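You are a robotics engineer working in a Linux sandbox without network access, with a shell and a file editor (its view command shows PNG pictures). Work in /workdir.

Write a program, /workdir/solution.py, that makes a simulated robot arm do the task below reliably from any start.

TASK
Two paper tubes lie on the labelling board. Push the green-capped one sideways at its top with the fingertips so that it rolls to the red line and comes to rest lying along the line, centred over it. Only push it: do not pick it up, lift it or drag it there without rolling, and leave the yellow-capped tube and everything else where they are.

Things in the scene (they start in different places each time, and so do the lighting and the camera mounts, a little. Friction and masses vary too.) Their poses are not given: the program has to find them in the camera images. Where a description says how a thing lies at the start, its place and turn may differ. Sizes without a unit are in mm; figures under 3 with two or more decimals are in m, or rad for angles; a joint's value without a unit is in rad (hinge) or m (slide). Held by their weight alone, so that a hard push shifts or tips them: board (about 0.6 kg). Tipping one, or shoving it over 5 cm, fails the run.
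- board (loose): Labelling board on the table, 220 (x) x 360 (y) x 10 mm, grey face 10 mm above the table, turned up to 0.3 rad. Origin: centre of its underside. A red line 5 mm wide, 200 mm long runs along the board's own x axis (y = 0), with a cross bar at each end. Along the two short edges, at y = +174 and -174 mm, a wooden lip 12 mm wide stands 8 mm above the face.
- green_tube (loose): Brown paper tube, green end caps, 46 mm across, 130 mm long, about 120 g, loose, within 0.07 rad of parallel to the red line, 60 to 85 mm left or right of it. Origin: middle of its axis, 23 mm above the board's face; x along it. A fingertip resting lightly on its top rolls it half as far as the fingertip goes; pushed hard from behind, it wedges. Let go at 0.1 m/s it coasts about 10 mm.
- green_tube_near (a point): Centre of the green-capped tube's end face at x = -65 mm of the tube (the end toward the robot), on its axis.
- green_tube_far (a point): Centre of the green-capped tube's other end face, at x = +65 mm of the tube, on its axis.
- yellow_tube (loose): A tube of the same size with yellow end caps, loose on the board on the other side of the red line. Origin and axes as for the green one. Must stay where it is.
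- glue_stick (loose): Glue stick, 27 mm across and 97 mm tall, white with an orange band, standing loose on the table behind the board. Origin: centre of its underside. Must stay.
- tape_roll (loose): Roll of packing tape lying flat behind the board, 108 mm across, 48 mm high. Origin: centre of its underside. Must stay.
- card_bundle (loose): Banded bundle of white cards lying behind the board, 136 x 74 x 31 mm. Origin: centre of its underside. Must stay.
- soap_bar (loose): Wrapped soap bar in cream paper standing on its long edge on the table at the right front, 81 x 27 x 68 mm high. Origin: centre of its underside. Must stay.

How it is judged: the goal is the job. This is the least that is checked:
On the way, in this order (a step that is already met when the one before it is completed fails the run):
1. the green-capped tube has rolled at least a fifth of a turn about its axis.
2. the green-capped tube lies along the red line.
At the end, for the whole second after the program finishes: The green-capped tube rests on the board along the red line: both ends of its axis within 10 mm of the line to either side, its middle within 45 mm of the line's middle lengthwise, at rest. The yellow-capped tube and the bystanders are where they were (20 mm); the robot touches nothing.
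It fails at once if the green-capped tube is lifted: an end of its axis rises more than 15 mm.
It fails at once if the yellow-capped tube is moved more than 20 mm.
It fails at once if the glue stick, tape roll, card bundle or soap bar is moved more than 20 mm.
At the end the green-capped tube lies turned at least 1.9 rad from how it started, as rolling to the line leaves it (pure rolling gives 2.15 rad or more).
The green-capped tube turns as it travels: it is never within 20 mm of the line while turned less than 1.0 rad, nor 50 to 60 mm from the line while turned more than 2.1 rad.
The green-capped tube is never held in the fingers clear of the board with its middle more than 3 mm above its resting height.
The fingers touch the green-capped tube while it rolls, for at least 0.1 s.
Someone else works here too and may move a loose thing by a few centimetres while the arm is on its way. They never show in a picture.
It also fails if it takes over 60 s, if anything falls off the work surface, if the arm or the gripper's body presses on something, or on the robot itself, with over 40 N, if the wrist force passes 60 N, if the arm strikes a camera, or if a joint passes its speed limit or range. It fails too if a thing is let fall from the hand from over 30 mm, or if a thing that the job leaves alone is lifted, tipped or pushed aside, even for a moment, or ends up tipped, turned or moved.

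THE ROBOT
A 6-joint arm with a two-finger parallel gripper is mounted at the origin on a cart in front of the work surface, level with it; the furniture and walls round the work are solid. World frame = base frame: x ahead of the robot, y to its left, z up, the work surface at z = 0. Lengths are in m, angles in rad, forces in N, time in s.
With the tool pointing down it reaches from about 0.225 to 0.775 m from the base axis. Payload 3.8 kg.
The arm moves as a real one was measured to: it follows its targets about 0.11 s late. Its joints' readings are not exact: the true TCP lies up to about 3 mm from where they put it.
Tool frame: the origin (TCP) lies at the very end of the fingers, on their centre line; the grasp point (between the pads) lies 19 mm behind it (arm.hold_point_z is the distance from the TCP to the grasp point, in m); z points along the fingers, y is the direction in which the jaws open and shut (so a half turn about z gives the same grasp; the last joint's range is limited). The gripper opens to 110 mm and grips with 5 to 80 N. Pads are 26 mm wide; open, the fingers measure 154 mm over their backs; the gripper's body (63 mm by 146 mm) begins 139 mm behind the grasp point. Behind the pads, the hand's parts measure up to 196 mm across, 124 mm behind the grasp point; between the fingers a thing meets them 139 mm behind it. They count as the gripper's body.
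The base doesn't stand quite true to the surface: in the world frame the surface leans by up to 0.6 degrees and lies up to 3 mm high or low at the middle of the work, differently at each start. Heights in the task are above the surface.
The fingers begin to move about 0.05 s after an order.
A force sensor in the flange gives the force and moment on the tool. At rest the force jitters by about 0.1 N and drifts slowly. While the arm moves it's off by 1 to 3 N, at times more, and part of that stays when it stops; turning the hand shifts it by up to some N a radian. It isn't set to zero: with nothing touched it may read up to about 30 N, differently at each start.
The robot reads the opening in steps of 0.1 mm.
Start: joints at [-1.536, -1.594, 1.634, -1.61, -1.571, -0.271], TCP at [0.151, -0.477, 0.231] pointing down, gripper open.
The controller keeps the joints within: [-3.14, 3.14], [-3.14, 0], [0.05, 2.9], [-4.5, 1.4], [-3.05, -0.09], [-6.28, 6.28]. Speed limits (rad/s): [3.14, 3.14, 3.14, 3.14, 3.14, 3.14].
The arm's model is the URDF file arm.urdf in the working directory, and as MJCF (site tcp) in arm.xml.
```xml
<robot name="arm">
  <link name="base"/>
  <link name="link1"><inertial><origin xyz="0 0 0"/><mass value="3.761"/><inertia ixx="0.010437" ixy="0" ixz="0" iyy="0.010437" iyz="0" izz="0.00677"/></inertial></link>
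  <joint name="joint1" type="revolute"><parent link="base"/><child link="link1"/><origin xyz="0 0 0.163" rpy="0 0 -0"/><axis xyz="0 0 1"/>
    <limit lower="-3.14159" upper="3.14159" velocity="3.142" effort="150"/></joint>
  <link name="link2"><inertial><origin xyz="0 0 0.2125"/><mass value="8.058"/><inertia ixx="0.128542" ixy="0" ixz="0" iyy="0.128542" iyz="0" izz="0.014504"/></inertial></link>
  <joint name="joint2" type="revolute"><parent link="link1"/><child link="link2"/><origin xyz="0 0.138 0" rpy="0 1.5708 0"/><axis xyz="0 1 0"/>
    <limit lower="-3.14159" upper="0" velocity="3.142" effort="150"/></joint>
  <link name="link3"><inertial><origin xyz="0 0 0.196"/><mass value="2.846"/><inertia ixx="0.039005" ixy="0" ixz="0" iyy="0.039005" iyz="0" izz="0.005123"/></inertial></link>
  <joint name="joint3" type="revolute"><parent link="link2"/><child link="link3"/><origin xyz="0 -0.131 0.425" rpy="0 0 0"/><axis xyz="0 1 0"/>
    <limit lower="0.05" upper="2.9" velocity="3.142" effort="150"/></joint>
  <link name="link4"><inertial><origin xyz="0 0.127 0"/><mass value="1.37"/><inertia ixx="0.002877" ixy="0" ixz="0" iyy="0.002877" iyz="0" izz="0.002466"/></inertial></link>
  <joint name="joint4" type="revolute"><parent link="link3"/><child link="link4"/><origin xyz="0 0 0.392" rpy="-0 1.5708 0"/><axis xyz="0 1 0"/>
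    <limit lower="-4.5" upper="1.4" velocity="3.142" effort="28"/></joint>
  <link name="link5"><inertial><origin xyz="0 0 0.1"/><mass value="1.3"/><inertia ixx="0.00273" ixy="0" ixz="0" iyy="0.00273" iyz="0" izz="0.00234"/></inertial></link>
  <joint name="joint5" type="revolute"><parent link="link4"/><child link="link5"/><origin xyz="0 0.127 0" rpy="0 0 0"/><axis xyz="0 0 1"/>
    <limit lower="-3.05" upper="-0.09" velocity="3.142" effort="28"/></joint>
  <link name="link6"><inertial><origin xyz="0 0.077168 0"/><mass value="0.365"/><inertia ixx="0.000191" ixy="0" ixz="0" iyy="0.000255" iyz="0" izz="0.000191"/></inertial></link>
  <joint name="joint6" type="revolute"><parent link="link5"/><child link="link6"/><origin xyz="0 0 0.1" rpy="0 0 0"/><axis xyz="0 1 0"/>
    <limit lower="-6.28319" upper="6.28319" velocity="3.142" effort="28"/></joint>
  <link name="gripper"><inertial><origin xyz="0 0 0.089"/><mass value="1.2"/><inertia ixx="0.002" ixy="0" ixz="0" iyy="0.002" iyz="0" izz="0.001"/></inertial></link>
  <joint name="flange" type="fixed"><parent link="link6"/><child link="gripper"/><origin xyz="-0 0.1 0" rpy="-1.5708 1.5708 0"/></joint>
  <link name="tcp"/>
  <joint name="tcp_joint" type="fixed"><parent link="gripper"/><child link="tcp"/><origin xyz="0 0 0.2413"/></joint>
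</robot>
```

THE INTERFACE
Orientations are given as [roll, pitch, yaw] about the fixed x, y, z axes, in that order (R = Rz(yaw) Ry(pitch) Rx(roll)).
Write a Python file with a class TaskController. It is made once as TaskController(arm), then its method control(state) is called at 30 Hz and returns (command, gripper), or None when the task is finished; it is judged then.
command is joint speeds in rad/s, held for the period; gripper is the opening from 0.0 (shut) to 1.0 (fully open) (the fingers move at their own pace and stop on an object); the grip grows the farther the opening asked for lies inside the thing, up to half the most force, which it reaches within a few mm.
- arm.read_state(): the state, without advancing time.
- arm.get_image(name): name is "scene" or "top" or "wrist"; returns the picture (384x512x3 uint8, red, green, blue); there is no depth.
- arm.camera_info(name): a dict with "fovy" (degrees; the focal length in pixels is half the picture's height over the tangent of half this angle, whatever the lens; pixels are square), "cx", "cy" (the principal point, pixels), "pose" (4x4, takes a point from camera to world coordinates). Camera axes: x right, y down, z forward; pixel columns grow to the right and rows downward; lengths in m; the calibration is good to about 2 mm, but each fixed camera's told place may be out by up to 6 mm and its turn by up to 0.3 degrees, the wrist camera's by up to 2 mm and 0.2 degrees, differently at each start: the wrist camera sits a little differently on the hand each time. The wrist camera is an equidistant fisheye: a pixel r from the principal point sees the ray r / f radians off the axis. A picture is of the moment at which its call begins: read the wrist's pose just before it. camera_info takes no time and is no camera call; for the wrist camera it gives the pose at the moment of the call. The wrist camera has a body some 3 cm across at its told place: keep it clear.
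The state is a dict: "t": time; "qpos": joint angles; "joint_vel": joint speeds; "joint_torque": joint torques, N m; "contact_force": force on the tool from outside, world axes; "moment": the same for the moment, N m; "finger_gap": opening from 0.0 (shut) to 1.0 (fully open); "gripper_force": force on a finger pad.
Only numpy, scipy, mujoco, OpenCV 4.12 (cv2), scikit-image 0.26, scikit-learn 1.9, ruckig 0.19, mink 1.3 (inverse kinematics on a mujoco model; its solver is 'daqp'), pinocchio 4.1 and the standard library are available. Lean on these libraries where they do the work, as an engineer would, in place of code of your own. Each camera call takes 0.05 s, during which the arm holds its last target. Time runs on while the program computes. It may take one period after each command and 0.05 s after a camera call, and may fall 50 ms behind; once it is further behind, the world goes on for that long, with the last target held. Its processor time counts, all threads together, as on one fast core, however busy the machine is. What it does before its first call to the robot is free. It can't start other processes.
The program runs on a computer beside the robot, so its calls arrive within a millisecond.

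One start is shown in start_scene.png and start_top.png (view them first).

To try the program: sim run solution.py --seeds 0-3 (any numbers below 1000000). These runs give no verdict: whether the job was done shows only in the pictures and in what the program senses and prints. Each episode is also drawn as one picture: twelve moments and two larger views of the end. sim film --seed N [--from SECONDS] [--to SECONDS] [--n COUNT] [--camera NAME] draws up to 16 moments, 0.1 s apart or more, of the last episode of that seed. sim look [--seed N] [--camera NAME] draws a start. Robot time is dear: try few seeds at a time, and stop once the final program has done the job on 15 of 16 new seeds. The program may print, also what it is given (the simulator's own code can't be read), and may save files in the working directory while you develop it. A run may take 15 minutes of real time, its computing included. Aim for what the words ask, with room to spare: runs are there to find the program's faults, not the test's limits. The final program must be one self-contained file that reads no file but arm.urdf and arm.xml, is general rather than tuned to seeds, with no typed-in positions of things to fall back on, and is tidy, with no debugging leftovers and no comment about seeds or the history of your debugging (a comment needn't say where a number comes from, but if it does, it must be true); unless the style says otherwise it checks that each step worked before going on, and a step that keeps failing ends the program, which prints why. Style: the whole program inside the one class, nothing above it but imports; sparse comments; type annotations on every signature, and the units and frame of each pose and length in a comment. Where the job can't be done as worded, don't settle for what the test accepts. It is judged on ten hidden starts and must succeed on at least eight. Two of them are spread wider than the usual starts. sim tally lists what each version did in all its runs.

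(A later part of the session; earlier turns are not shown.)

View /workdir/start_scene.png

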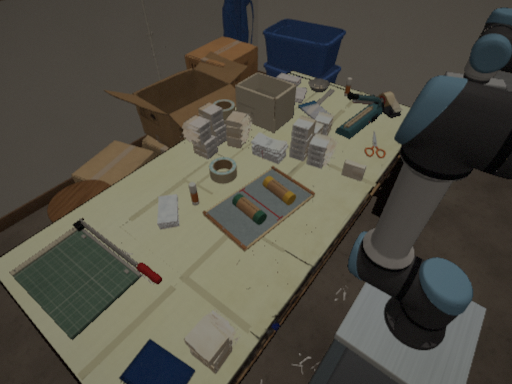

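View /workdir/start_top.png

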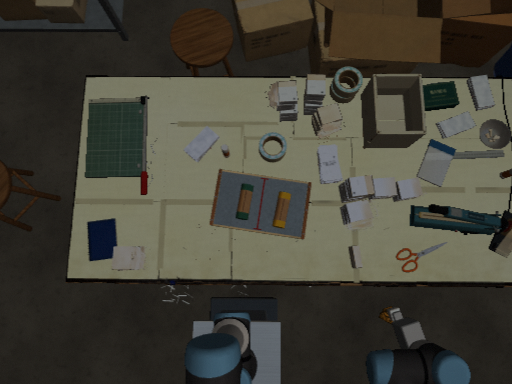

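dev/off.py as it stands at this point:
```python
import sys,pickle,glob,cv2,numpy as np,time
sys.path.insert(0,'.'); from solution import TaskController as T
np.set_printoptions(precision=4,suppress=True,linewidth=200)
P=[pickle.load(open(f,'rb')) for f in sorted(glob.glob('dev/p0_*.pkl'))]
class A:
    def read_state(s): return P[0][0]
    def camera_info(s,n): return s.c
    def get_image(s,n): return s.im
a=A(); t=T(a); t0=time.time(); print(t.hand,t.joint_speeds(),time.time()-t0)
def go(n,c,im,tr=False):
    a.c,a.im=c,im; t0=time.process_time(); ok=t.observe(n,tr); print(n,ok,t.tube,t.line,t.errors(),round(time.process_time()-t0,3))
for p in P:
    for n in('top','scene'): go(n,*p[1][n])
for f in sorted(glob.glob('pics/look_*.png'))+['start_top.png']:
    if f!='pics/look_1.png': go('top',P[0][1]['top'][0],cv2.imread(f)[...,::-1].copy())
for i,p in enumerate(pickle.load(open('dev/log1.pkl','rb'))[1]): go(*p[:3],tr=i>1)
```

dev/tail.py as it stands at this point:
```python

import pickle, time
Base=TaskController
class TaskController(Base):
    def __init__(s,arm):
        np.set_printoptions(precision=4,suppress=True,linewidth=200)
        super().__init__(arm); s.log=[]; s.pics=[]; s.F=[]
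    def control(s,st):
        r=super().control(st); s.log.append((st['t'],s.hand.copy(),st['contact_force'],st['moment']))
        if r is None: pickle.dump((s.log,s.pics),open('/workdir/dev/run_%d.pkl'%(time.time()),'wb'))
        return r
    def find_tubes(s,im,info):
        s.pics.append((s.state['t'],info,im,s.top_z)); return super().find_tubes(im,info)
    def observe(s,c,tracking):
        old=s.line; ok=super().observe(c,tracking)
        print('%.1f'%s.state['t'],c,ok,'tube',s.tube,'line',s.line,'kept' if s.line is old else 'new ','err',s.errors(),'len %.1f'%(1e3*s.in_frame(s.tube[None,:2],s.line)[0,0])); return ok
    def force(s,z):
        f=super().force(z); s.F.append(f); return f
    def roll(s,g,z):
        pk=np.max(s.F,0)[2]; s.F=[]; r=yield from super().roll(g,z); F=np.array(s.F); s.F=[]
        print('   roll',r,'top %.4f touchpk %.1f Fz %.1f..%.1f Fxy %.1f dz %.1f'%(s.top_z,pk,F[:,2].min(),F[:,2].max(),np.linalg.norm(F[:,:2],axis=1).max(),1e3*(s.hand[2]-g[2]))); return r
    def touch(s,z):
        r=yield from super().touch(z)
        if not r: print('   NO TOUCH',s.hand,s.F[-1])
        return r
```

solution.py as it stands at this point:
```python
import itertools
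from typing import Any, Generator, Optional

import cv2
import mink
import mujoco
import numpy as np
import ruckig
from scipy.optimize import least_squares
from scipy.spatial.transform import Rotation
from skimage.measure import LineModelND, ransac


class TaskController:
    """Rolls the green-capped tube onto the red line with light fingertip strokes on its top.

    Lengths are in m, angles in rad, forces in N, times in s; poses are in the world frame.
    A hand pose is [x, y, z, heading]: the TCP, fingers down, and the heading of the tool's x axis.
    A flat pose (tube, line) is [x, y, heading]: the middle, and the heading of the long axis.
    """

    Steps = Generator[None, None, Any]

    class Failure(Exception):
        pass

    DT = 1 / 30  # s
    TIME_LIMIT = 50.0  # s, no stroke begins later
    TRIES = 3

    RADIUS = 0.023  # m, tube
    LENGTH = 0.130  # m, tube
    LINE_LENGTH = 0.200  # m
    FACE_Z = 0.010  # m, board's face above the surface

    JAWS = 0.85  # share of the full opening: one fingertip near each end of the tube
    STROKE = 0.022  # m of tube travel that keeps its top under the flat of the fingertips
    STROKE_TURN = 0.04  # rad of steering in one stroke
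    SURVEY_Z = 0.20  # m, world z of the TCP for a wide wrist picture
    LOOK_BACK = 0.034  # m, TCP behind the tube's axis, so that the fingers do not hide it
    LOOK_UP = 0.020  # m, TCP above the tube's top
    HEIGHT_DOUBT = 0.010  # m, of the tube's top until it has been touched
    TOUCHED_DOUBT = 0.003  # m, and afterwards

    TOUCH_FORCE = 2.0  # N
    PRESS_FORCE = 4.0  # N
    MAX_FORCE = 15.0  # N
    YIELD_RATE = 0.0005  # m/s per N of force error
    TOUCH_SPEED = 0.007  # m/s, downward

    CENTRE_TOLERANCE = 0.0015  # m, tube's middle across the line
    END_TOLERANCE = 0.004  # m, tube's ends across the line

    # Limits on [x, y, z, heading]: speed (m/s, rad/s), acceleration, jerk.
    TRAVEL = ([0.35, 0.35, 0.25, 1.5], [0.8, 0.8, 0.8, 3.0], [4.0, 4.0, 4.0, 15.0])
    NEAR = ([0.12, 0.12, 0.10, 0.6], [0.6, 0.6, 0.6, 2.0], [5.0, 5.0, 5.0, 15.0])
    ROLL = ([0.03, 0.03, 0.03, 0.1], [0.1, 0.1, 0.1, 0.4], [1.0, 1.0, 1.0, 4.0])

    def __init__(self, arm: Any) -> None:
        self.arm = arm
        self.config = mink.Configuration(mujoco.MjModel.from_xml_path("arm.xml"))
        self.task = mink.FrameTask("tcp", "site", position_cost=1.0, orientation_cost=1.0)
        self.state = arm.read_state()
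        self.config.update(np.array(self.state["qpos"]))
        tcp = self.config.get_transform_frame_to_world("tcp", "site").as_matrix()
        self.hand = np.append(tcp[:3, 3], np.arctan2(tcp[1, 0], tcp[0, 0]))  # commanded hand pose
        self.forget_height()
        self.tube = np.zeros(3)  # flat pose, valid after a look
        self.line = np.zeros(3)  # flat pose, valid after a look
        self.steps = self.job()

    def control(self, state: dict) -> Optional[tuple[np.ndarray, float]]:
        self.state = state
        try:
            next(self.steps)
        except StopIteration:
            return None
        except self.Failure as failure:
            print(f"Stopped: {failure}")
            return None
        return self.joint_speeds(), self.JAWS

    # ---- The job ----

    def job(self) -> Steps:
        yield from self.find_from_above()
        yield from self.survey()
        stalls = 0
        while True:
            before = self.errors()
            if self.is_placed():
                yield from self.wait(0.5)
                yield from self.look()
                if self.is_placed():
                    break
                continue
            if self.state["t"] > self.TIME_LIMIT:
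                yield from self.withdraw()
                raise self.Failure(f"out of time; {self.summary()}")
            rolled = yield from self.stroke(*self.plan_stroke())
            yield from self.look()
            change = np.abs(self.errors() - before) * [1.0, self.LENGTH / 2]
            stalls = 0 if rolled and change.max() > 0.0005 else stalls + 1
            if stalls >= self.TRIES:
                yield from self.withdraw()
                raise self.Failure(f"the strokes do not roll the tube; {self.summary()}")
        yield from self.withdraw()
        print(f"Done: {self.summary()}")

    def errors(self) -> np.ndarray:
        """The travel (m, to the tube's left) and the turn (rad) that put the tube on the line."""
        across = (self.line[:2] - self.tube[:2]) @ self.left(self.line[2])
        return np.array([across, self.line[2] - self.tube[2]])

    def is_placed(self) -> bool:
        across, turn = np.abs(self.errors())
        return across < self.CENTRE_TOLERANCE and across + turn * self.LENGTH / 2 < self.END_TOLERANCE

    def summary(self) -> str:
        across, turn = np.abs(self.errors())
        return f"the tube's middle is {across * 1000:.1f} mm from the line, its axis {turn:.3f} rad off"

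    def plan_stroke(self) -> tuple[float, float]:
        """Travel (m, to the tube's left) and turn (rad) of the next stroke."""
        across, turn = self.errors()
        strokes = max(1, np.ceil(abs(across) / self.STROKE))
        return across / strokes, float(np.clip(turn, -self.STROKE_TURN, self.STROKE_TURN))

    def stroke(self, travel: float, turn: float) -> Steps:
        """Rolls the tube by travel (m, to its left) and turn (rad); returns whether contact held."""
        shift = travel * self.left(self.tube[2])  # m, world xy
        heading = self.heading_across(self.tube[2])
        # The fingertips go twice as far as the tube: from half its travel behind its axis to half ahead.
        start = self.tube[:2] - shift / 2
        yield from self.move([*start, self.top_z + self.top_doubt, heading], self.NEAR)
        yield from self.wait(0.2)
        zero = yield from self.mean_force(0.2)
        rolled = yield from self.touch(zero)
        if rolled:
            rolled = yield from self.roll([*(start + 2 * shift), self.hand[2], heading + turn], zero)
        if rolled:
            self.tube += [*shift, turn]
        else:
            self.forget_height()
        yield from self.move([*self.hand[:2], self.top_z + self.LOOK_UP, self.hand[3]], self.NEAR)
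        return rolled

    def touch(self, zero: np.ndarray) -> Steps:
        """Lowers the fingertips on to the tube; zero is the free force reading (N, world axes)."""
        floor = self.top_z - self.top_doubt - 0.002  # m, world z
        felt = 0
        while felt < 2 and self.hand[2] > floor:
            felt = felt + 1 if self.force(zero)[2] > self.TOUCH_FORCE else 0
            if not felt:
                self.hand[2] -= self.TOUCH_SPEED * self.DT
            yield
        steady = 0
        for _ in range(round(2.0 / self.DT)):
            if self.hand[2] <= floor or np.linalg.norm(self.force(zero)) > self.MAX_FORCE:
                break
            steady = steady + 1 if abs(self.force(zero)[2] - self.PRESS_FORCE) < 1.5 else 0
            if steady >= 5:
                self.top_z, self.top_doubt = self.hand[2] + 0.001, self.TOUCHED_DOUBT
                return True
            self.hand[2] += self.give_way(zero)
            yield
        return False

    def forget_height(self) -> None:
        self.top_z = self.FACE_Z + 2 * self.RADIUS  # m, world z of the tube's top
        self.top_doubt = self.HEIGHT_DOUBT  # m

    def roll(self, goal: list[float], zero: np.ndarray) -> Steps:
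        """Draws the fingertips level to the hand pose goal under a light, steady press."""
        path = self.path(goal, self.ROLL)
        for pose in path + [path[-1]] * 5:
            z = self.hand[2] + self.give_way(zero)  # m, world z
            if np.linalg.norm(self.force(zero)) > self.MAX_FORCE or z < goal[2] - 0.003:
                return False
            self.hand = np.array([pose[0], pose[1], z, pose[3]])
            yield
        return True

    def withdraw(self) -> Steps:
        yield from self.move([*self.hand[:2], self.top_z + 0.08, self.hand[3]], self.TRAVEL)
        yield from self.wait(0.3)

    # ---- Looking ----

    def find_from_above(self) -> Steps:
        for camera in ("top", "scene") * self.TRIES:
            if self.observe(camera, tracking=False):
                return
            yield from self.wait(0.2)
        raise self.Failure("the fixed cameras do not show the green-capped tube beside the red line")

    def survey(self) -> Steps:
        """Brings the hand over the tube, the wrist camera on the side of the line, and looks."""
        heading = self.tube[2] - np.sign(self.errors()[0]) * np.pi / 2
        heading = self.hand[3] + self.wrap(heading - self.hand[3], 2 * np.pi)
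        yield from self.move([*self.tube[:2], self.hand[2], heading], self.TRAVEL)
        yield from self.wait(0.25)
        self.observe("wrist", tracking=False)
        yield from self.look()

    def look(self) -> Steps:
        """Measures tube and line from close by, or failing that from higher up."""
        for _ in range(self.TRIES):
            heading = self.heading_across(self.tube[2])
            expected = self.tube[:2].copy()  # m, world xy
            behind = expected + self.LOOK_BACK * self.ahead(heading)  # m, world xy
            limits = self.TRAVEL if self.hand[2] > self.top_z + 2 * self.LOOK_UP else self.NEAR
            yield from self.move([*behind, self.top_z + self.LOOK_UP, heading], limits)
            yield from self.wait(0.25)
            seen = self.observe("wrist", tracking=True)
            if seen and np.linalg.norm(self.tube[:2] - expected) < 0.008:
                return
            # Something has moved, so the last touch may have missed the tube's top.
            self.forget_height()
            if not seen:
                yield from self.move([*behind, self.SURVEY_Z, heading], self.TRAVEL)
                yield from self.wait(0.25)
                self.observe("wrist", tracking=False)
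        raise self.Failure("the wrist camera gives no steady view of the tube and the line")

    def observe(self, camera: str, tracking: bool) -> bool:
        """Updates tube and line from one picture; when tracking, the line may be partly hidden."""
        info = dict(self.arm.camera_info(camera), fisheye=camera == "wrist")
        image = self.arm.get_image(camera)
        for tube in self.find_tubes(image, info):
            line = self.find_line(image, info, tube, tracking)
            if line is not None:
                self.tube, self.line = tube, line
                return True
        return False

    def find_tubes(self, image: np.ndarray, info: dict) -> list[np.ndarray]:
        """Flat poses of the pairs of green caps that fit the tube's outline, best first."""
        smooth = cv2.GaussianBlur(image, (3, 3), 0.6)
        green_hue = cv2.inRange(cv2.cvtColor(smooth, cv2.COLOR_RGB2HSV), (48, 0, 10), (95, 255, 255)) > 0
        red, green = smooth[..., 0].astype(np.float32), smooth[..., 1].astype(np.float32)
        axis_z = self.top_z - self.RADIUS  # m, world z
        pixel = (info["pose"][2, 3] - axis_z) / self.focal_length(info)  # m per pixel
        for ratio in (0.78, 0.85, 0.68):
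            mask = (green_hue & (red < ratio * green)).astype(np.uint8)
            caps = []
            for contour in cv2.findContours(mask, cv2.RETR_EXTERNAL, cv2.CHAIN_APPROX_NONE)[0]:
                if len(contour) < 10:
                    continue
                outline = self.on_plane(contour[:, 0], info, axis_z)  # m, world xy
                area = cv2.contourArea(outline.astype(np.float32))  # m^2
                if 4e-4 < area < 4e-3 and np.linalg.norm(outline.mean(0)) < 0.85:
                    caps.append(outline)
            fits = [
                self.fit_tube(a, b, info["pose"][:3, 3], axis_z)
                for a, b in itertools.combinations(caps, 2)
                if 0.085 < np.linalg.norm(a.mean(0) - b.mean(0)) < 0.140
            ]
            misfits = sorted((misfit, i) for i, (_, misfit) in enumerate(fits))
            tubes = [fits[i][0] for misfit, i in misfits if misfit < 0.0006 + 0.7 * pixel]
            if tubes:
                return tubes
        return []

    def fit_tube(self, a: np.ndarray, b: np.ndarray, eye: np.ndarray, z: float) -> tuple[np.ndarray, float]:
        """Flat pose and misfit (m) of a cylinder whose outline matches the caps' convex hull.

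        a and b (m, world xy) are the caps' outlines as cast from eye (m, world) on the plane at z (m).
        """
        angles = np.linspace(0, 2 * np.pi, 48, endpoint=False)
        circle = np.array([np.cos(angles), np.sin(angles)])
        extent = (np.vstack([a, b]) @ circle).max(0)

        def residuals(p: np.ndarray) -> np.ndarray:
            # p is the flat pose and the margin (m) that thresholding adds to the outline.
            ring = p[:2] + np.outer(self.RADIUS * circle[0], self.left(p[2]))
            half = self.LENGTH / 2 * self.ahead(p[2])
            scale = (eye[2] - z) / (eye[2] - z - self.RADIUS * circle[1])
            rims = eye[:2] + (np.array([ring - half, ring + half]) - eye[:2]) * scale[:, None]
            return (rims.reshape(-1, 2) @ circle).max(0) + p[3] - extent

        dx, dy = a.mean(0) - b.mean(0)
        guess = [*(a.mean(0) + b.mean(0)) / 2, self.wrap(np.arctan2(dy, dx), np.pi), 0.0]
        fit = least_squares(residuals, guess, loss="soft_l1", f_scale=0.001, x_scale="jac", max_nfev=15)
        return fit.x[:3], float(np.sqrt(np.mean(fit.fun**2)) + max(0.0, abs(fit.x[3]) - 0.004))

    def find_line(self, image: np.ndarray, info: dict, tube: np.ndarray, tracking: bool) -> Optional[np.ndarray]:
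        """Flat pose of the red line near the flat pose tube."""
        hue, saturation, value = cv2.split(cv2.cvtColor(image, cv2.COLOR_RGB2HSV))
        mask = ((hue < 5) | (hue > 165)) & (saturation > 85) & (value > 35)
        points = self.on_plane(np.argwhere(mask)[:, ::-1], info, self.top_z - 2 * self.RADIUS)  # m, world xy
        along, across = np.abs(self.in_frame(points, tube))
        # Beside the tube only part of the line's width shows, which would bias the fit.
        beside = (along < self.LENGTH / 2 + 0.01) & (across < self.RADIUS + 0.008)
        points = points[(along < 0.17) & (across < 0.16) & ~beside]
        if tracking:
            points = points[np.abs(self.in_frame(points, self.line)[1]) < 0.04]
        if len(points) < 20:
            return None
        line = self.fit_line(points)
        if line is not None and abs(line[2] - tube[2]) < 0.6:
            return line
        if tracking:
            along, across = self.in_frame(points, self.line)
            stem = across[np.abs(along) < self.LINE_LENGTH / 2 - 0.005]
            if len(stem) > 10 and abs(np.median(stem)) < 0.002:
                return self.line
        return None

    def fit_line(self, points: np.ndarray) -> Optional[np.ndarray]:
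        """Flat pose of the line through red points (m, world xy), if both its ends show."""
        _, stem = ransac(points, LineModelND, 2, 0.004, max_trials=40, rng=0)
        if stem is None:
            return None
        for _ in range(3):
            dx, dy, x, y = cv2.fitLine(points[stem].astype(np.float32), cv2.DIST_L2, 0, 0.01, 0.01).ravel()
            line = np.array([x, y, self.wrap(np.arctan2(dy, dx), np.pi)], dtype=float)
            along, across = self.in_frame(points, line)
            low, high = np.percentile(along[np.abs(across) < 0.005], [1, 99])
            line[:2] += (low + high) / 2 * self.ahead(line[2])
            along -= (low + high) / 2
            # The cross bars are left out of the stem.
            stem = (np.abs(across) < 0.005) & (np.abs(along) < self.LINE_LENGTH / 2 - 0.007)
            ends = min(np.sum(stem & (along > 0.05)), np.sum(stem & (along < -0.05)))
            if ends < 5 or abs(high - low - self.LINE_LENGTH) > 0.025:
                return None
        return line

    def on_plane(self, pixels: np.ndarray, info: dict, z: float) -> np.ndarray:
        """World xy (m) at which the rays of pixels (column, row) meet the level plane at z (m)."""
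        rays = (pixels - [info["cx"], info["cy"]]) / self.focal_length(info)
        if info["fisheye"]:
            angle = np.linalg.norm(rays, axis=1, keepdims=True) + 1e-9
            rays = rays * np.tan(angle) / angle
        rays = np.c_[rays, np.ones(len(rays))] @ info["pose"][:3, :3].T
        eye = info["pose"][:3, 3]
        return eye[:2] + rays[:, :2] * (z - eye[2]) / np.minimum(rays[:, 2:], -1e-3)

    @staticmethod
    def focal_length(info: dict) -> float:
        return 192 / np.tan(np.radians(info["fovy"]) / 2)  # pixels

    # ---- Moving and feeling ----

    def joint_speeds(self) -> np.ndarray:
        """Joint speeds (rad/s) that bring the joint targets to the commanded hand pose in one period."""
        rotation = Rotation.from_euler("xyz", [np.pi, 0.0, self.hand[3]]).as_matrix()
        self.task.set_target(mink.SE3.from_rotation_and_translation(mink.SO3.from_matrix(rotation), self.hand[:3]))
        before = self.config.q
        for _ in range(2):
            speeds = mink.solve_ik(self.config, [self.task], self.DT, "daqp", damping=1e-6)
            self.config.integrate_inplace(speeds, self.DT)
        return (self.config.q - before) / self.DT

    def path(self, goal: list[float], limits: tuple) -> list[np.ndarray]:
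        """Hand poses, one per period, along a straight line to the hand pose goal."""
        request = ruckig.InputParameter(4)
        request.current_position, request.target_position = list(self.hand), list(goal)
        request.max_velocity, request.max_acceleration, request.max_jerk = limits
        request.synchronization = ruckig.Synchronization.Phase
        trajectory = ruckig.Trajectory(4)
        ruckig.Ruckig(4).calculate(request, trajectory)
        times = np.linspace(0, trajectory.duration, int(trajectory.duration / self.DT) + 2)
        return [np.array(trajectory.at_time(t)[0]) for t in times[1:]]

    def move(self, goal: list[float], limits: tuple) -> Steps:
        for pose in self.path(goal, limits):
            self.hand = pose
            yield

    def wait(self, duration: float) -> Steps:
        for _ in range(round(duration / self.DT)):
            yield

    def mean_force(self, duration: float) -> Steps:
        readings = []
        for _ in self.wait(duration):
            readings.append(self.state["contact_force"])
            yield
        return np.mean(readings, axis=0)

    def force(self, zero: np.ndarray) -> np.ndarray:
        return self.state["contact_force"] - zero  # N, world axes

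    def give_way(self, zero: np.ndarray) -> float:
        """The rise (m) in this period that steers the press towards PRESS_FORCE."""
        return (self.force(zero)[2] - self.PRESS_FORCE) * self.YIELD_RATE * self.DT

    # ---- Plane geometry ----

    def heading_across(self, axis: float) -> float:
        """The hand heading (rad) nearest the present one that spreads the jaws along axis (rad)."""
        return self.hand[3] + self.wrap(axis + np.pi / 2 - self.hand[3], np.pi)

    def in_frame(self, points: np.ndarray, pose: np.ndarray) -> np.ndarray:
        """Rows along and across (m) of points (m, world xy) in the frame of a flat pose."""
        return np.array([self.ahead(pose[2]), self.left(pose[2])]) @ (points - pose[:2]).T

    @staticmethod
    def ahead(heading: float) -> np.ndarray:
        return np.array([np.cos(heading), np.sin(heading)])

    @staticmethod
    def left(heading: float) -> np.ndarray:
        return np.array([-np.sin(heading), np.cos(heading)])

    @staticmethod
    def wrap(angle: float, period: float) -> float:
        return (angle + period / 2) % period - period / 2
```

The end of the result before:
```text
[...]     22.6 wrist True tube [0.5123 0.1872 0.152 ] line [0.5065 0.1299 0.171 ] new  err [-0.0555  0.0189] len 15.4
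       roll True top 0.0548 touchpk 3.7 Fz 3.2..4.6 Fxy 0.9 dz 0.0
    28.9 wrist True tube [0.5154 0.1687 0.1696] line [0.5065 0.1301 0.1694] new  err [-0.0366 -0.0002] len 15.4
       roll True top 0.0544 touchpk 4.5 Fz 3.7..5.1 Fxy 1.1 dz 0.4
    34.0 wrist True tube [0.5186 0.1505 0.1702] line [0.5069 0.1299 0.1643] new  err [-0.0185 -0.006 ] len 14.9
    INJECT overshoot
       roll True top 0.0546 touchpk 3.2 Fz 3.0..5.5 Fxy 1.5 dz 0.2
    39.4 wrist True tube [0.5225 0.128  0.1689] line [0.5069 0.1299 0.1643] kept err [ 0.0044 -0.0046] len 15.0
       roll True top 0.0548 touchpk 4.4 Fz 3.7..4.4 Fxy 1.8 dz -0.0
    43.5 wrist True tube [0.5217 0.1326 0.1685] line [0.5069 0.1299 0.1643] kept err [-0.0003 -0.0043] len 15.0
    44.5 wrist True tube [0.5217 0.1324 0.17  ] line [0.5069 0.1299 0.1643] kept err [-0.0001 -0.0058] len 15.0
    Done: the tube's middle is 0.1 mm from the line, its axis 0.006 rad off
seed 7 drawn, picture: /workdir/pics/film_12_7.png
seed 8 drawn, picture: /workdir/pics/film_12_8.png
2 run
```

```bash
cd /workdir; rm -f dev/run_*; sim run solution.py --seeds 100-107
```

```text
seed 100: ran (29.33 s)
  peaks (forces smoothed over 0.04 s; joint_speed as a share of its limit): {'wrist_N': 5.4, 'joint_speed': 0.44}
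  printed:
    Done: the tube's middle is 0.4 mm from the line, its axis 0.009 rad off
seed 101: ran (30.2 s)
  peaks (forces smoothed over 0.04 s; joint_speed as a share of its limit): {'wrist_N': 5.71, 'joint_speed': 0.3}
  printed:
    Done: the tube's middle is 0.7 mm from the line, its axis 0.002 rad off
seed 102: ran (29.73 s)
  peaks (forces smoothed over 0.04 s; joint_speed as a share of its limit): {'wrist_N': 4.81, 'joint_speed': 0.32}
  printed:
    Done: the tube's middle is 1.0 mm from the line, its axis 0.001 rad off
seed 103: ran (24.38 s)
  peaks (forces smoothed over 0.04 s; joint_speed as a share of its limit): {'wrist_N': 6.08, 'joint_speed': 0.36}
  printed:
    Done: the tube's middle is 0.3 mm from the line, its axis 0.001 rad off
seed 104: ran (29.2 s)
  peaks (forces smoothed over 0.04 s; joint_speed as a share of its limit): {'wrist_N': 5.64, 'joint_speed': 0.45}
  printed:
    Done: the tube's middle is 0.5 mm from the line, its axis 0.002 rad off
seed 105: ran (29.17 s)
  peaks (forces smoothed over 0.04 s; joint_speed as a share of its limit): {'wrist_N': 5.24, 'joint_speed': 0.28}
  printed:
    Done: the tube's middle is 0.7 mm from the line, its axis 0.001 rad off
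seed 106: ran (42.12 s)
  peaks (forces smoothed over 0.04 s; joint_speed as a share of its limit): {'wrist_N': 4.64, 'joint_speed': 0.42}
  printed:
    Stopped: the wrist camera gives no steady view of the tube and the line
seed 107: ran (24.88 s)
  peaks (forces smoothed over 0.04 s; joint_speed as a share of its limit): {'wrist_N': 5.35, 'joint_speed': 0.32}
  printed:
    Done: the tube's middle is 0.7 mm from the line, its axis 0.001 rad off
seed 100 drawn, picture: /workdir/pics/film_20_100.png
seed 101 drawn, picture: /workdir/pics/film_20_101.png
seed 102 drawn, picture: /workdir/pics/film_20_102.png
seed 103 drawn, picture: /workdir/pics/film_20_103.png
seed 104 drawn, picture: /workdir/pics/film_20_104.png
seed 105 drawn, picture: /workdir/pics/film_20_105.png
seed 106 drawn, picture: /workdir/pics/film_20_106.png
seed 107 drawn, picture: /workdir/pics/film_20_107.png
8 run
```

View /workdir/pics/film_20_106.png

```bash
cd /workdir; cat solution.py dev/tail.py > dev/logged.py; sim run dev/logged.py --seeds 106; python - <<'E'
import pickle,glob,cv2,numpy as np
log,pics=pickle.load(open(sorted(glob.glob('dev/run_*.pkl'))[-1],'rb'))
w=[p[2][...,::-1] for p in pics[-9:]]
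cv2.imwrite('/tmp/z.png',np.vstack([np.hstack(w[i:i+3]) for i in (0,3,6)]))
E
```

View /tmp/z.png

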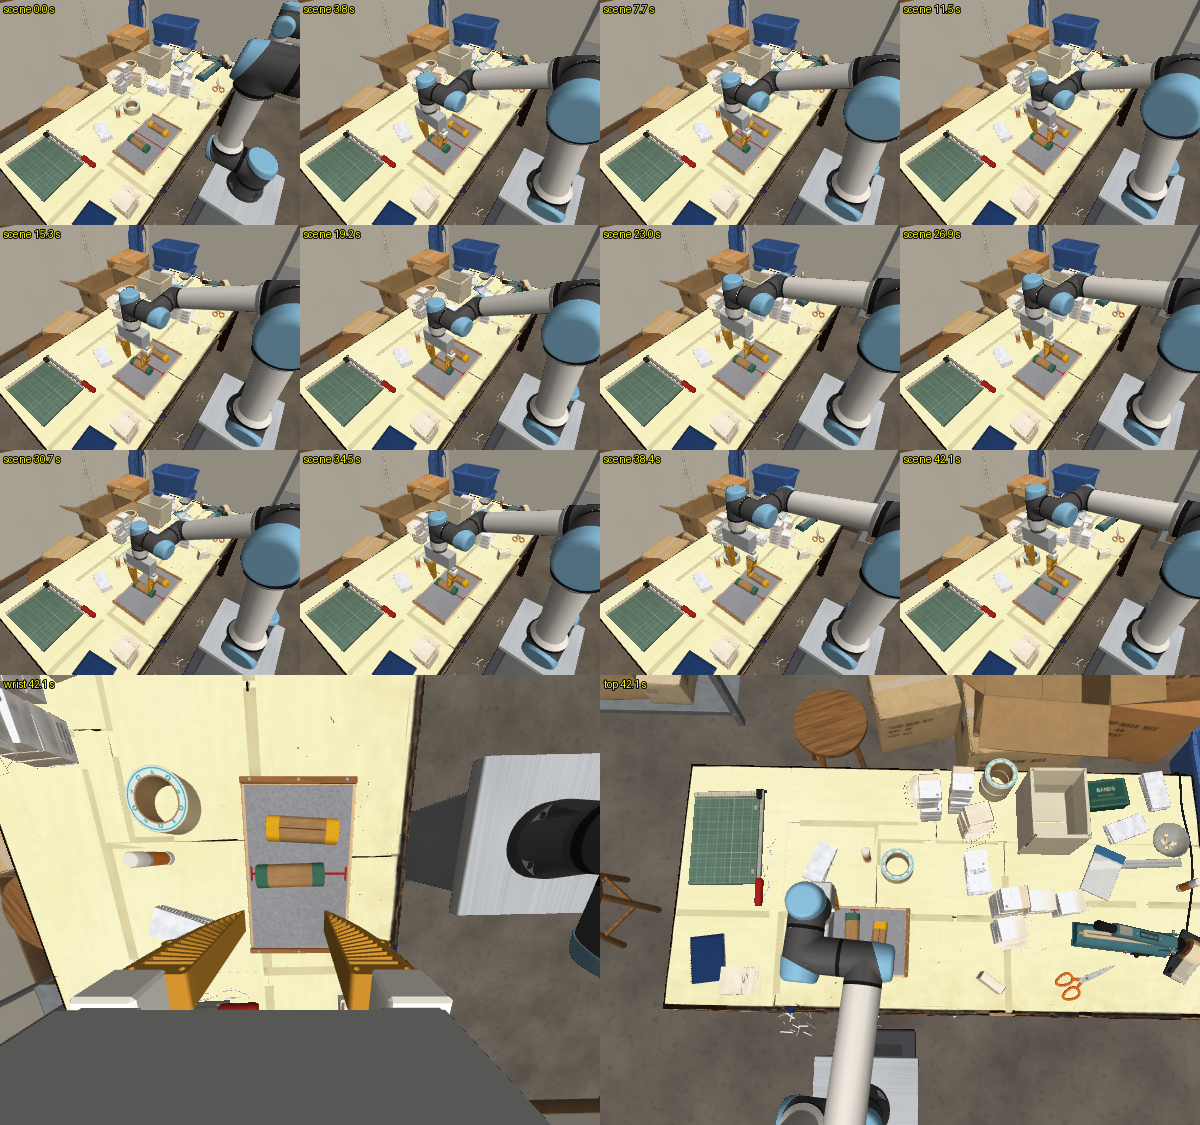

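```text
seed 106: ran (42.12 s)
  peaks (forces smoothed over 0.04 s; joint_speed as a share of its limit): {'wrist_N': 4.64, 'joint_speed': 0.42}
  printed:
    0.0 top True tube [ 0.526   0.1129 -0.0657] line [ 0.5068  0.0497 -0.0198] new  err [-0.0636  0.0459] len 17.9
    2.6 wrist True tube [ 0.5252  0.1155 -0.0826] line [ 0.5063  0.0533 -0.0228] new  err [-0.0626  0.0598] len 17.5
    4.1 wrist False tube [ 0.5252  0.1155 -0.0826] line [ 0.5063  0.0533 -0.0228] kept err [-0.0626  0.0598] len 17.5
    5.5 wrist True tube [ 0.5263  0.116  -0.0621] line [ 0.5068  0.0531 -0.023 ] new  err [-0.0633  0.0391] len 18.1
    6.8 wrist True tube [ 0.5256  0.1149 -0.0862] line [ 0.5069  0.053  -0.0227] new  err [-0.0624  0.0635] len 17.3
       roll True top 0.0553 touchpk 3.9 Fz 2.7..4.5 Fxy 1.8 dz -0.3
    13.2 wrist False tube [ 0.5238  0.0942 -0.0462] line [ 0.5069  0.053  -0.0227] kept err [-0.0416  0.0235] len 16.0
    14.5 wrist True tube [ 0.5243  0.0952 -0.0294] line [ 0.5066  0.0532 -0.0241] new  err [-0.0424  0.0053] len 16.7
    15.8 wrist True tube [ 0.5236  0.094  -0.0492] line [ 0.507   0.0531 -0.0236] new  err [-0.0412  0.0256] len 15.6
       roll True top 0.0549 touchpk 4.6 Fz 2.9..4.7 Fxy 1.4 dz -0.2
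    22.3 wrist False tube [ 0.5226  0.0734 -0.0236] line [ 0.507   0.0531 -0.0236] kept err [-0.0206  0.    ] len 15.1
    23.6 wrist False tube [ 0.5226  0.0734 -0.0236] line [ 0.507   0.0531 -0.0236] kept err [-0.0206  0.    ] len 15.1
    25.0 wrist False tube [ 0.5226  0.0734 -0.0236] line [ 0.507   0.0531 -0.0236] kept err [-0.0206  0.    ] len 15.1
    26.3 wrist False tube [ 0.5226  0.0734 -0.0236] line [ 0.507   0.0531 -0.0236] kept err [-0.0206  0.    ] len 15.1
    27.7 wrist True tube [ 0.5223  0.073  -0.0291] line [ 0.507   0.0532 -0.0224] new  err [-0.0201  0.0067] len 14.8
       roll True top 0.0551 touchpk 4.0 Fz 2.8..4.3 Fxy 1.3 dz -0.4
    34.0 wrist False tube [ 0.5217  0.0529 -0.0224] line [ 0.507   0.0532 -0.0224] kept err [-0.  0.] len 14.7
    35.4 wrist False tube [ 0.5217  0.0529 -0.0224] line [ 0.507   0.0532 -0.0224] kept err [-0.  0.] len 14.7
    36.7 wrist False tube [ 0.5217  0.0529 -0.0224] line [ 0.507   0.0532 -0.0224] kept err [-0.  0.] len 14.7
    38.1 wrist False tube [ 0.5217  0.0529 -0.0224] line [ 0.507   0.0532 -0.0224] kept err [-0.  0.] len 14.7
    39.4 wrist False tube [ 0.5217  0.0529 -0.0224] line [ 0.507   0.0532 -0.0224] kept err [-0.  0.] len 14.7
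    40.8 wrist False tube [ 0.5217  0.0529 -0.0224] line [ 0.507   0.0532 -0.0224] kept err [-0.  0.] len 14.7
    Stopped: the wrist camera gives no steady view of the tube and the line
seed 106 drawn, picture: /workdir/pics/film_21_106.png
1 run
```

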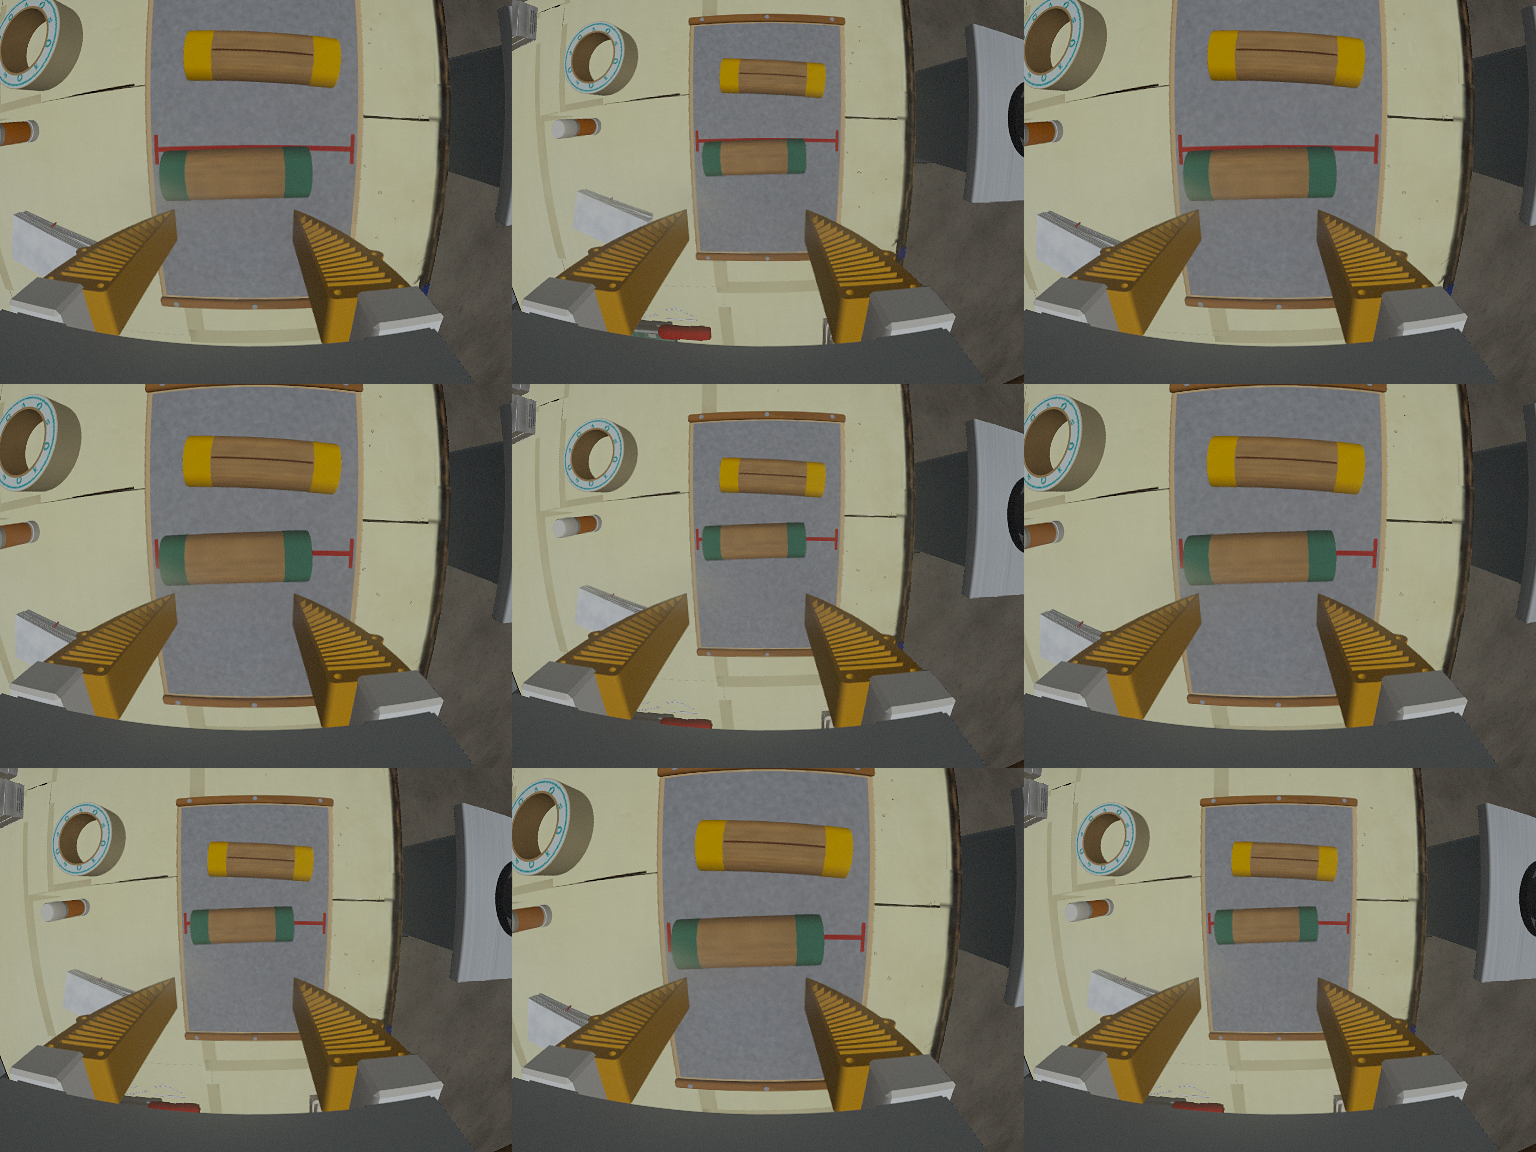

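```bash
cd /workdir; cp $(ls dev/run_*|tail -1) dev/s106.pkl; python - <<'E'
import pickle,cv2,numpy as np
np.set_printoptions(linewidth=220)
log,pics=pickle.load(open('dev/s106.pkl','rb'))
im=pics[-2][2]; sm=cv2.GaussianBlur(im,(3,3),.6)
print(sm[180:210:2,166].T); print(sm[192,150:192:2].T)
rows=[]
for i in (2,-7,-2):
    sm=cv2.GaussianBlur(pics[i][2],(3,3),.6); h=cv2.cvtColor(sm,cv2.COLOR_RGB2HSV); r,g,b=sm.astype(float).transpose(2,0,1)
    gh=(h[...,0]>=48)&(h[...,0]<=95)
    ms=[gh&(r<k*g) for k in (.78,.85,.9,.94)]
    rows.append(np.hstack([cv2.resize(np.where(m[...,None],[0,255,0],sm[...,::-1]).astype('u1')[130:220,140:330],None,fx=2,fy=2,interpolation=0) for m in ms]))
cv2.imwrite('/tmp/z.png',np.vstack(rows))
E
```

View /tmp/z.png

```text
[[ 80  78  85  88  91  95  95  93  94  91  97 121 121 123 121]
 [102 101 106 108 108 110 110 109 107 103 104 122 122 123 122]
 [ 86  82  87  89  89  93  91  89  89  84  90 118 119 120 120]]
[[149 155 139 128 125 121  96  95  95  94  90  91  89  87  83  83  83  81  99 130 127]
 [137 142 135 130 125 124 111 109 110 109 107 105 106 104 102 103 103 100 103 110 107]
 [108 112 121 124 119 118  93  89  91  91  88  88  89  87  85  86  86  83  81  79  78]]
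```

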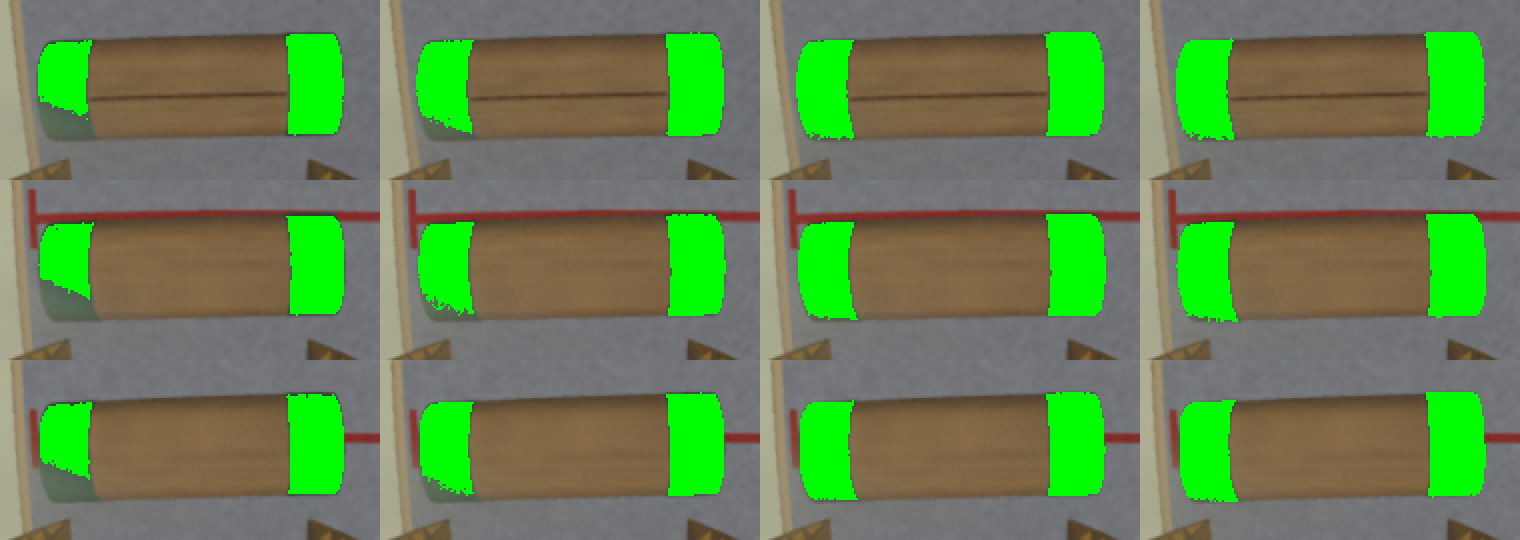

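```bash
cd /workdir; python - <<'E'
s=open('solution.py').read()
def rep(a,b):
    global s
    assert s.count(a)==1,a
    s=s.replace(a,b)
def between(a,b,new):
    global s
    i=s.index(a); j=s.index(b,i); s=s[:i]+new+s[j:]
between("    SURVEY_Z =","    HEIGHT_DOUBT",'''    CLEARANCE = 0.020  # m, TCP above the tube's top between strokes
    # TCP for wrist pictures (m): along the tube, behind its axis, above its top.
    VIEWS = ((0.0, 0.034, CLEARANCE), (0.035, 0.065, 0.06), (-0.035, 0.065, 0.06), (0.0, -0.02, 0.14))
''')
rep("self.top_z + self.LOOK_UP, self.hand[3]","self.top_z + self.CLEARANCE, self.hand[3]")
rep('''        self.tube = np.zeros(3)  # flat pose, valid after a look
        self.line = np.zeros(3)  # flat pose, valid after a look
''','''        self.tube: Optional[np.ndarray] = None  # flat pose
        self.line: Optional[np.ndarray] = None  # flat pose
        self.view = 0  # index in VIEWS
''')
rep("self.observe(camera, tracking=False)","self.observe(camera)")
between('''        self.observe("wrist", tracking=False)
        yield from self.look()''',"    def fit_tube",'''        self.observe("wrist")
        yield from self.look()

    def look(self) -> Steps:
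        """Measures tube and line with the wrist camera, changing the view if they do not show well."""
        for _ in range(len(self.VIEWS) + 1):
            along, behind, above = self.VIEWS[self.view]
            heading = self.heading_across(self.tube[2])
            expected = self.tube[:2].copy()  # m, world xy
            place = expected + along * self.left(heading) + behind * self.ahead(heading)  # m, world xy
            goal = [*place, self.top_z + above, heading]
            far = max(self.hand[2], goal[2]) > self.top_z + 2 * self.CLEARANCE
            yield from self.move(goal, self.TRAVEL if far else self.NEAR)
            yield from self.wait(0.25)
            if not self.observe("wrist"):
                self.view = (self.view + 1) % len(self.VIEWS)
            elif np.linalg.norm(self.tube[:2] - expected) < 0.008:
                return
            else:
                # The tube is not where it should be, so the last touch may have missed its top.
                self.forget_height()
        raise self.Failure("the wrist camera gives no steady view of the tube and the line")

    def observe(self, camera: str) -> bool:
        """Updates tube and line from one picture; returns whether it showed both."""
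        info = dict(self.arm.camera_info(camera), fisheye=camera == "wrist")
        image = self.arm.get_image(camera)
        for tube in self.find_tubes(image, info):
            line = self.find_line(image, info, tube)
            if line is not None:
                self.tube, self.line = tube, line
                return True
        return False

    def find_tubes(self, image: np.ndarray, info: dict) -> list[np.ndarray]:
        """Flat poses of the pairs of green caps that fit the tube's outline, best first."""
        smooth = cv2.GaussianBlur(image, (3, 3), 0.6)
        green_hue = cv2.inRange(cv2.cvtColor(smooth, cv2.COLOR_RGB2HSV), (42, 0, 10), (95, 255, 255)) > 0
        red, green, blue = cv2.split(smooth.astype(np.float32))
        paleness = (red + blue) / (2 * green + 1e-6)
        axis_z = self.top_z - self.RADIUS  # m, world z
        fits = []
        # Glare and smears on the lens wash the caps out, so several thresholds compete.
        for threshold in (0.74, 0.83, 0.89, 0.94):
            caps = self.find_caps(green_hue & (paleness < threshold), info, axis_z)
            for a, b in itertools.combinations(caps, 2):
                if 0.085 < np.linalg.norm(a.mean(0) - b.mean(0)) < 0.140:
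                    fits.append(self.fit_tube(a, b, info["pose"][:3, 3], axis_z))
        pixel = (info["pose"][2, 3] - axis_z) / self.focal_length(info)  # m per pixel
        order = np.argsort([misfit for _, misfit in fits])
        return [fits[i][0] for i in order if fits[i][1] < 0.0004 + 0.7 * pixel]

    def find_caps(self, mask: np.ndarray, info: dict, z: float) -> list[np.ndarray]:
        """Outlines (m, world xy, on the plane at z) of the cap-sized blobs within reach."""
        caps = []
        for contour in cv2.findContours(mask.astype(np.uint8), cv2.RETR_EXTERNAL, cv2.CHAIN_APPROX_NONE)[0]:
            if cv2.contourArea(contour) > 15:
                outline = self.on_plane(contour[:, 0], info, z)
                area = cv2.contourArea(outline.astype(np.float32))  # m^2
                if 4e-4 < area < 4e-3 and np.linalg.norm(outline.mean(0)) < 0.85:
                    caps.append(outline)
        return caps

''')
rep("tube: np.ndarray, tracking: bool)","tube: np.ndarray)")
rep("((hue < 5) | (hue > 165)) & (saturation > 85)","((hue < 7) | (hue > 165)) & (saturation > 70)")
rep('''        if tracking:
            points = points[np.abs(self.in_frame(points, self.line)[1]) < 0.04]
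''','')
between("        if tracking:\n            along, across","        return None\n\n    def fit_line",'''        if self.line is not None:
            # With one end hidden, the known line stands if the rest of it is still in its place.
            along, across = self.in_frame(points, self.line)
            stem = across[(np.abs(along) < self.LINE_LENGTH / 2 - 0.005) & (np.abs(across) < 0.02)]
            if len(stem) > 10 and abs(np.median(stem)) < 0.002:
                return self.line
''')
open('solution.py','w').write(s)
E
sed -i 's/def observe(s,c,tracking)/def observe(s,c)/; s/observe(c,tracking)/observe(c)/' dev/tail.py
sed -i 's/t.observe(n,tr)/t.observe(n)/' dev/off.py
cat >> dev/off.py <<'E'
print('106'); t.line=None
pics=pickle.load(open('dev/s106.pkl','rb'))[1]
for p in pics: t.top_z=p[3]; go('wrist' if p[1]['fisheye'] else 'top',p[1],p[2])
rng=np.random.default_rng(0); Y,X=np.mgrid[:384,:512]
src=[(p[1],p[2]) for p in pickle.load(open('dev/log1.pkl','rb'))[1][1:2]]+[(pics[i][1],pics[i][2]) for i in (1,2,5,8,-2)]
for c,im in src:
    t.top_z=.056; a.c,a.im=c,im; t.observe('wrist'); ref=t.errors(); L=t.line; E=[]
    for k in range(40):
        al=(rng.uniform(.4,.8)*np.exp(-((X-rng.uniform(140,350))**2+(Y-rng.uniform(90,220))**2)/2/rng.uniform(15,40)**2))[...,None]
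        a.im=(im*(1-al)+al*np.array([140,138,120])+rng.normal(0,1.5,im.shape)*al).clip(0,255).astype('u1'); t.line=L
        if t.observe('wrist'): E.append(np.abs(t.errors()-ref))
    print('smudge ok',len(E),'/40 max',np.max(E,0),'median',np.median(E,0))
E
python dev/off.py
```

```text
[ 0.1505 -0.4768  0.2311  1.8766] [-0.     -0.0001  0.0001 -0.0002  0.     -0.    ] 0.002037525177001953
top True [0.6134 0.0262 0.2542] [0.5889 0.1072 0.2688] [0.0847 0.0147] 0.037
scene True [0.619  0.0218 0.2662] [0.5934 0.1026 0.2761] [0.0847 0.0099] 0.035
top True [ 0.5258 -0.134  -0.256 ] [ 0.543  -0.0752 -0.2965] [ 0.0613 -0.0405] 0.032
scene True [ 0.5151 -0.1358 -0.23  ] [ 0.5312 -0.0769 -0.2886] [ 0.061  -0.0587] 0.024
top True [ 0.5928 -0.035   0.1765] [ 0.5938 -0.1174  0.1401] [-0.0817 -0.0364] 0.038
top True [ 0.4628 -0.1632 -0.1684] [ 0.4747 -0.1045 -0.2048] [ 0.0599 -0.0364] 0.038
top True [ 0.5751  0.0647 -0.3472] [ 0.561  -0.019  -0.3166] [-0.084   0.0305] 0.036
top True [ 0.5234 -0.0062 -0.2846] [ 0.5219  0.0589 -0.2431] [0.0628 0.0415] 0.039
top True [ 0.5592 -0.1214 -0.2055] [ 0.5517 -0.0601 -0.1445] [0.0596 0.061 ] 0.036
top True [0.6134 0.0262 0.2542] [0.5889 0.1072 0.2688] [0.0847 0.0147] 0.036
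top True [ 0.5602 -0.0577 -0.272 ] [ 0.5825  0.0045 -0.2372] [0.0657 0.0347] 0.041
top True [ 0.607  -0.1931  0.006 ] [ 0.5939 -0.1133  0.0472] [0.0804 0.0412] 0.043
top True [ 0.5224 -0.1163 -0.2915] [ 0.5229 -0.0433 -0.2442] [0.0709 0.0473] 0.038
top True [ 0.4953  0.0466 -0.1933] [ 0.502  -0.0229 -0.1345] [-0.068   0.0588] 0.037
top True [ 0.5391  0.0686 -0.1237] [ 0.5118 -0.0038 -0.1121] [-0.075   0.0115] 0.04
top True [ 0.569  -0.0635 -0.1404] [ 0.5689  0.0124 -0.1682] [ 0.0748 -0.0278] 0.033
top True [0.4832 0.202  0.1607] [0.4808 0.1316 0.1771] [-0.0689  0.0164] 0.031
top True [ 0.5632 -0.0312 -0.1928] [ 0.5567 -0.0915 -0.1674] [-0.0605  0.0254] 0.027
top True [ 0.5258 -0.134  -0.256 ] [ 0.543  -0.0752 -0.2965] [ 0.0613 -0.0405] 0.029
wrist True [ 0.522  -0.1336 -0.2621] [ 0.5377 -0.0733 -0.292 ] [ 0.0623 -0.0299] 0.027
wrist True [ 0.5218 -0.1337 -0.2645] [ 0.5377 -0.0733 -0.292 ] [ 0.0624 -0.0274] 0.033
scene True [ 0.5157 -0.1358 -0.2436] [ 0.5312 -0.077  -0.2878] [ 0.0608 -0.0441] 0.037
top False [ 0.5157 -0.1358 -0.2436] [ 0.5312 -0.077  -0.2878] [ 0.0608 -0.0441] 0.009
wrist False [ 0.5157 -0.1358 -0.2436] [ 0.5312 -0.077  -0.2878] [ 0.0608 -0.0441] 0.061
wrist False [ 0.5157 -0.1358 -0.2436] [ 0.5312 -0.077  -0.2878] [ 0.0608 -0.0441] 0.054
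wrist False [ 0.5157 -0.1358 -0.2436] [ 0.5312 -0.077  -0.2878] [ 0.0608 -0.0441] 0.043
wrist False [ 0.5157 -0.1358 -0.2436] [ 0.5312 -0.077  -0.2878] [ 0.0608 -0.0441] 0.043
wrist False [ 0.5157 -0.1358 -0.2436] [ 0.5312 -0.077  -0.2878] [ 0.0608 -0.0441] 0.04
wrist False [ 0.5157 -0.1358 -0.2436] [ 0.5312 -0.077  -0.2878] [ 0.0608 -0.0441] 0.022
wrist False [ 0.5157 -0.1358 -0.2436] [ 0.5312 -0.077  -0.2878] [ 0.0608 -0.0441] 0.052
106
top True [ 0.5262  0.113  -0.0644] [ 0.5068  0.0497 -0.0197] [-0.0637  0.0447] 0.047
wrist True [ 0.5264  0.1165 -0.0672] [ 0.5062  0.0534 -0.0244] [-0.0635  0.0428] 0.033
wrist True [ 0.5268  0.1161 -0.0609] [ 0.5068  0.0531 -0.025 ] [-0.0635  0.0359] 0.041
wrist True [ 0.5266  0.1162 -0.061 ] [ 0.5067  0.0531 -0.0227] [-0.0635  0.0383] 0.038
wrist True [ 0.5268  0.116  -0.0598] [ 0.5069  0.053  -0.0228] [-0.0634  0.037 ] 0.029
wrist True [ 0.5245  0.0952 -0.0241] [ 0.5071  0.0532 -0.024 ] [-0.0425  0.0001] 0.024
wrist True [ 0.5244  0.0954 -0.0259] [ 0.507   0.0532 -0.0236] [-0.0425  0.0023] 0.022
wrist True [ 0.5245  0.0952 -0.027 ] [ 0.507   0.0532 -0.0236] [-0.0424  0.0034] 0.026
wrist True [ 0.5235  0.0745 -0.0017] [ 0.5068  0.0535 -0.0215] [-0.0214 -0.0198] 0.03
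wrist True [0.5234 0.0746 0.0046] [ 0.5068  0.0535 -0.0215] [-0.0215 -0.026 ] 0.028
wrist True [ 0.5234  0.0743 -0.0035] [ 0.5071  0.0533 -0.0227] [-0.0214 -0.0192] 0.032
wrist True [ 0.5234  0.0745 -0.0012] [ 0.5071  0.0533 -0.0227] [-0.0216 -0.0215] 0.028
wrist True [0.5236 0.0746 0.0003] [ 0.5071  0.0534 -0.0206] [-0.0215 -0.021 ] 0.026
wrist True [0.5228 0.0541 0.0077] [ 0.5071  0.0534 -0.0206] [-0.001  -0.0284] 0.04
wrist True [0.5227 0.054  0.007 ] [ 0.5071  0.0534 -0.0206] [-0.0009 -0.0276] 0.036
wrist True [0.5226 0.054  0.0065] [ 0.5071  0.0534 -0.0206] [-0.0009 -0.0271] 0.033
wrist True [0.5227 0.054  0.0055] [ 0.5071  0.0534 -0.0206] [-0.0009 -0.0261] 0.032
wrist True [0.5226 0.0539 0.0062] [ 0.5071  0.0534 -0.0206] [-0.0008 -0.0269] 0.033
wrist True [0.5227 0.054  0.0073] [ 0.5071  0.0534 -0.0206] [-0.0009 -0.0279] 0.029
smudge ok 40 /40 max [0.0008 0.0197] median [0.     0.0012]
smudge ok 40 /40 max [0.0007 0.0128] median [0.     0.0008]
smudge ok 38 /40 max [0.0011 0.0221] median [0.     0.0006]
smudge ok 38 /40 max [0.0012 0.0201] median [0.     0.0006]
smudge ok 37 /40 max [0.0006 0.0134] median [0.0003 0.0009]
smudge ok 38 /40 max [0.0004 0.0043] median [0.     0.0009]
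```

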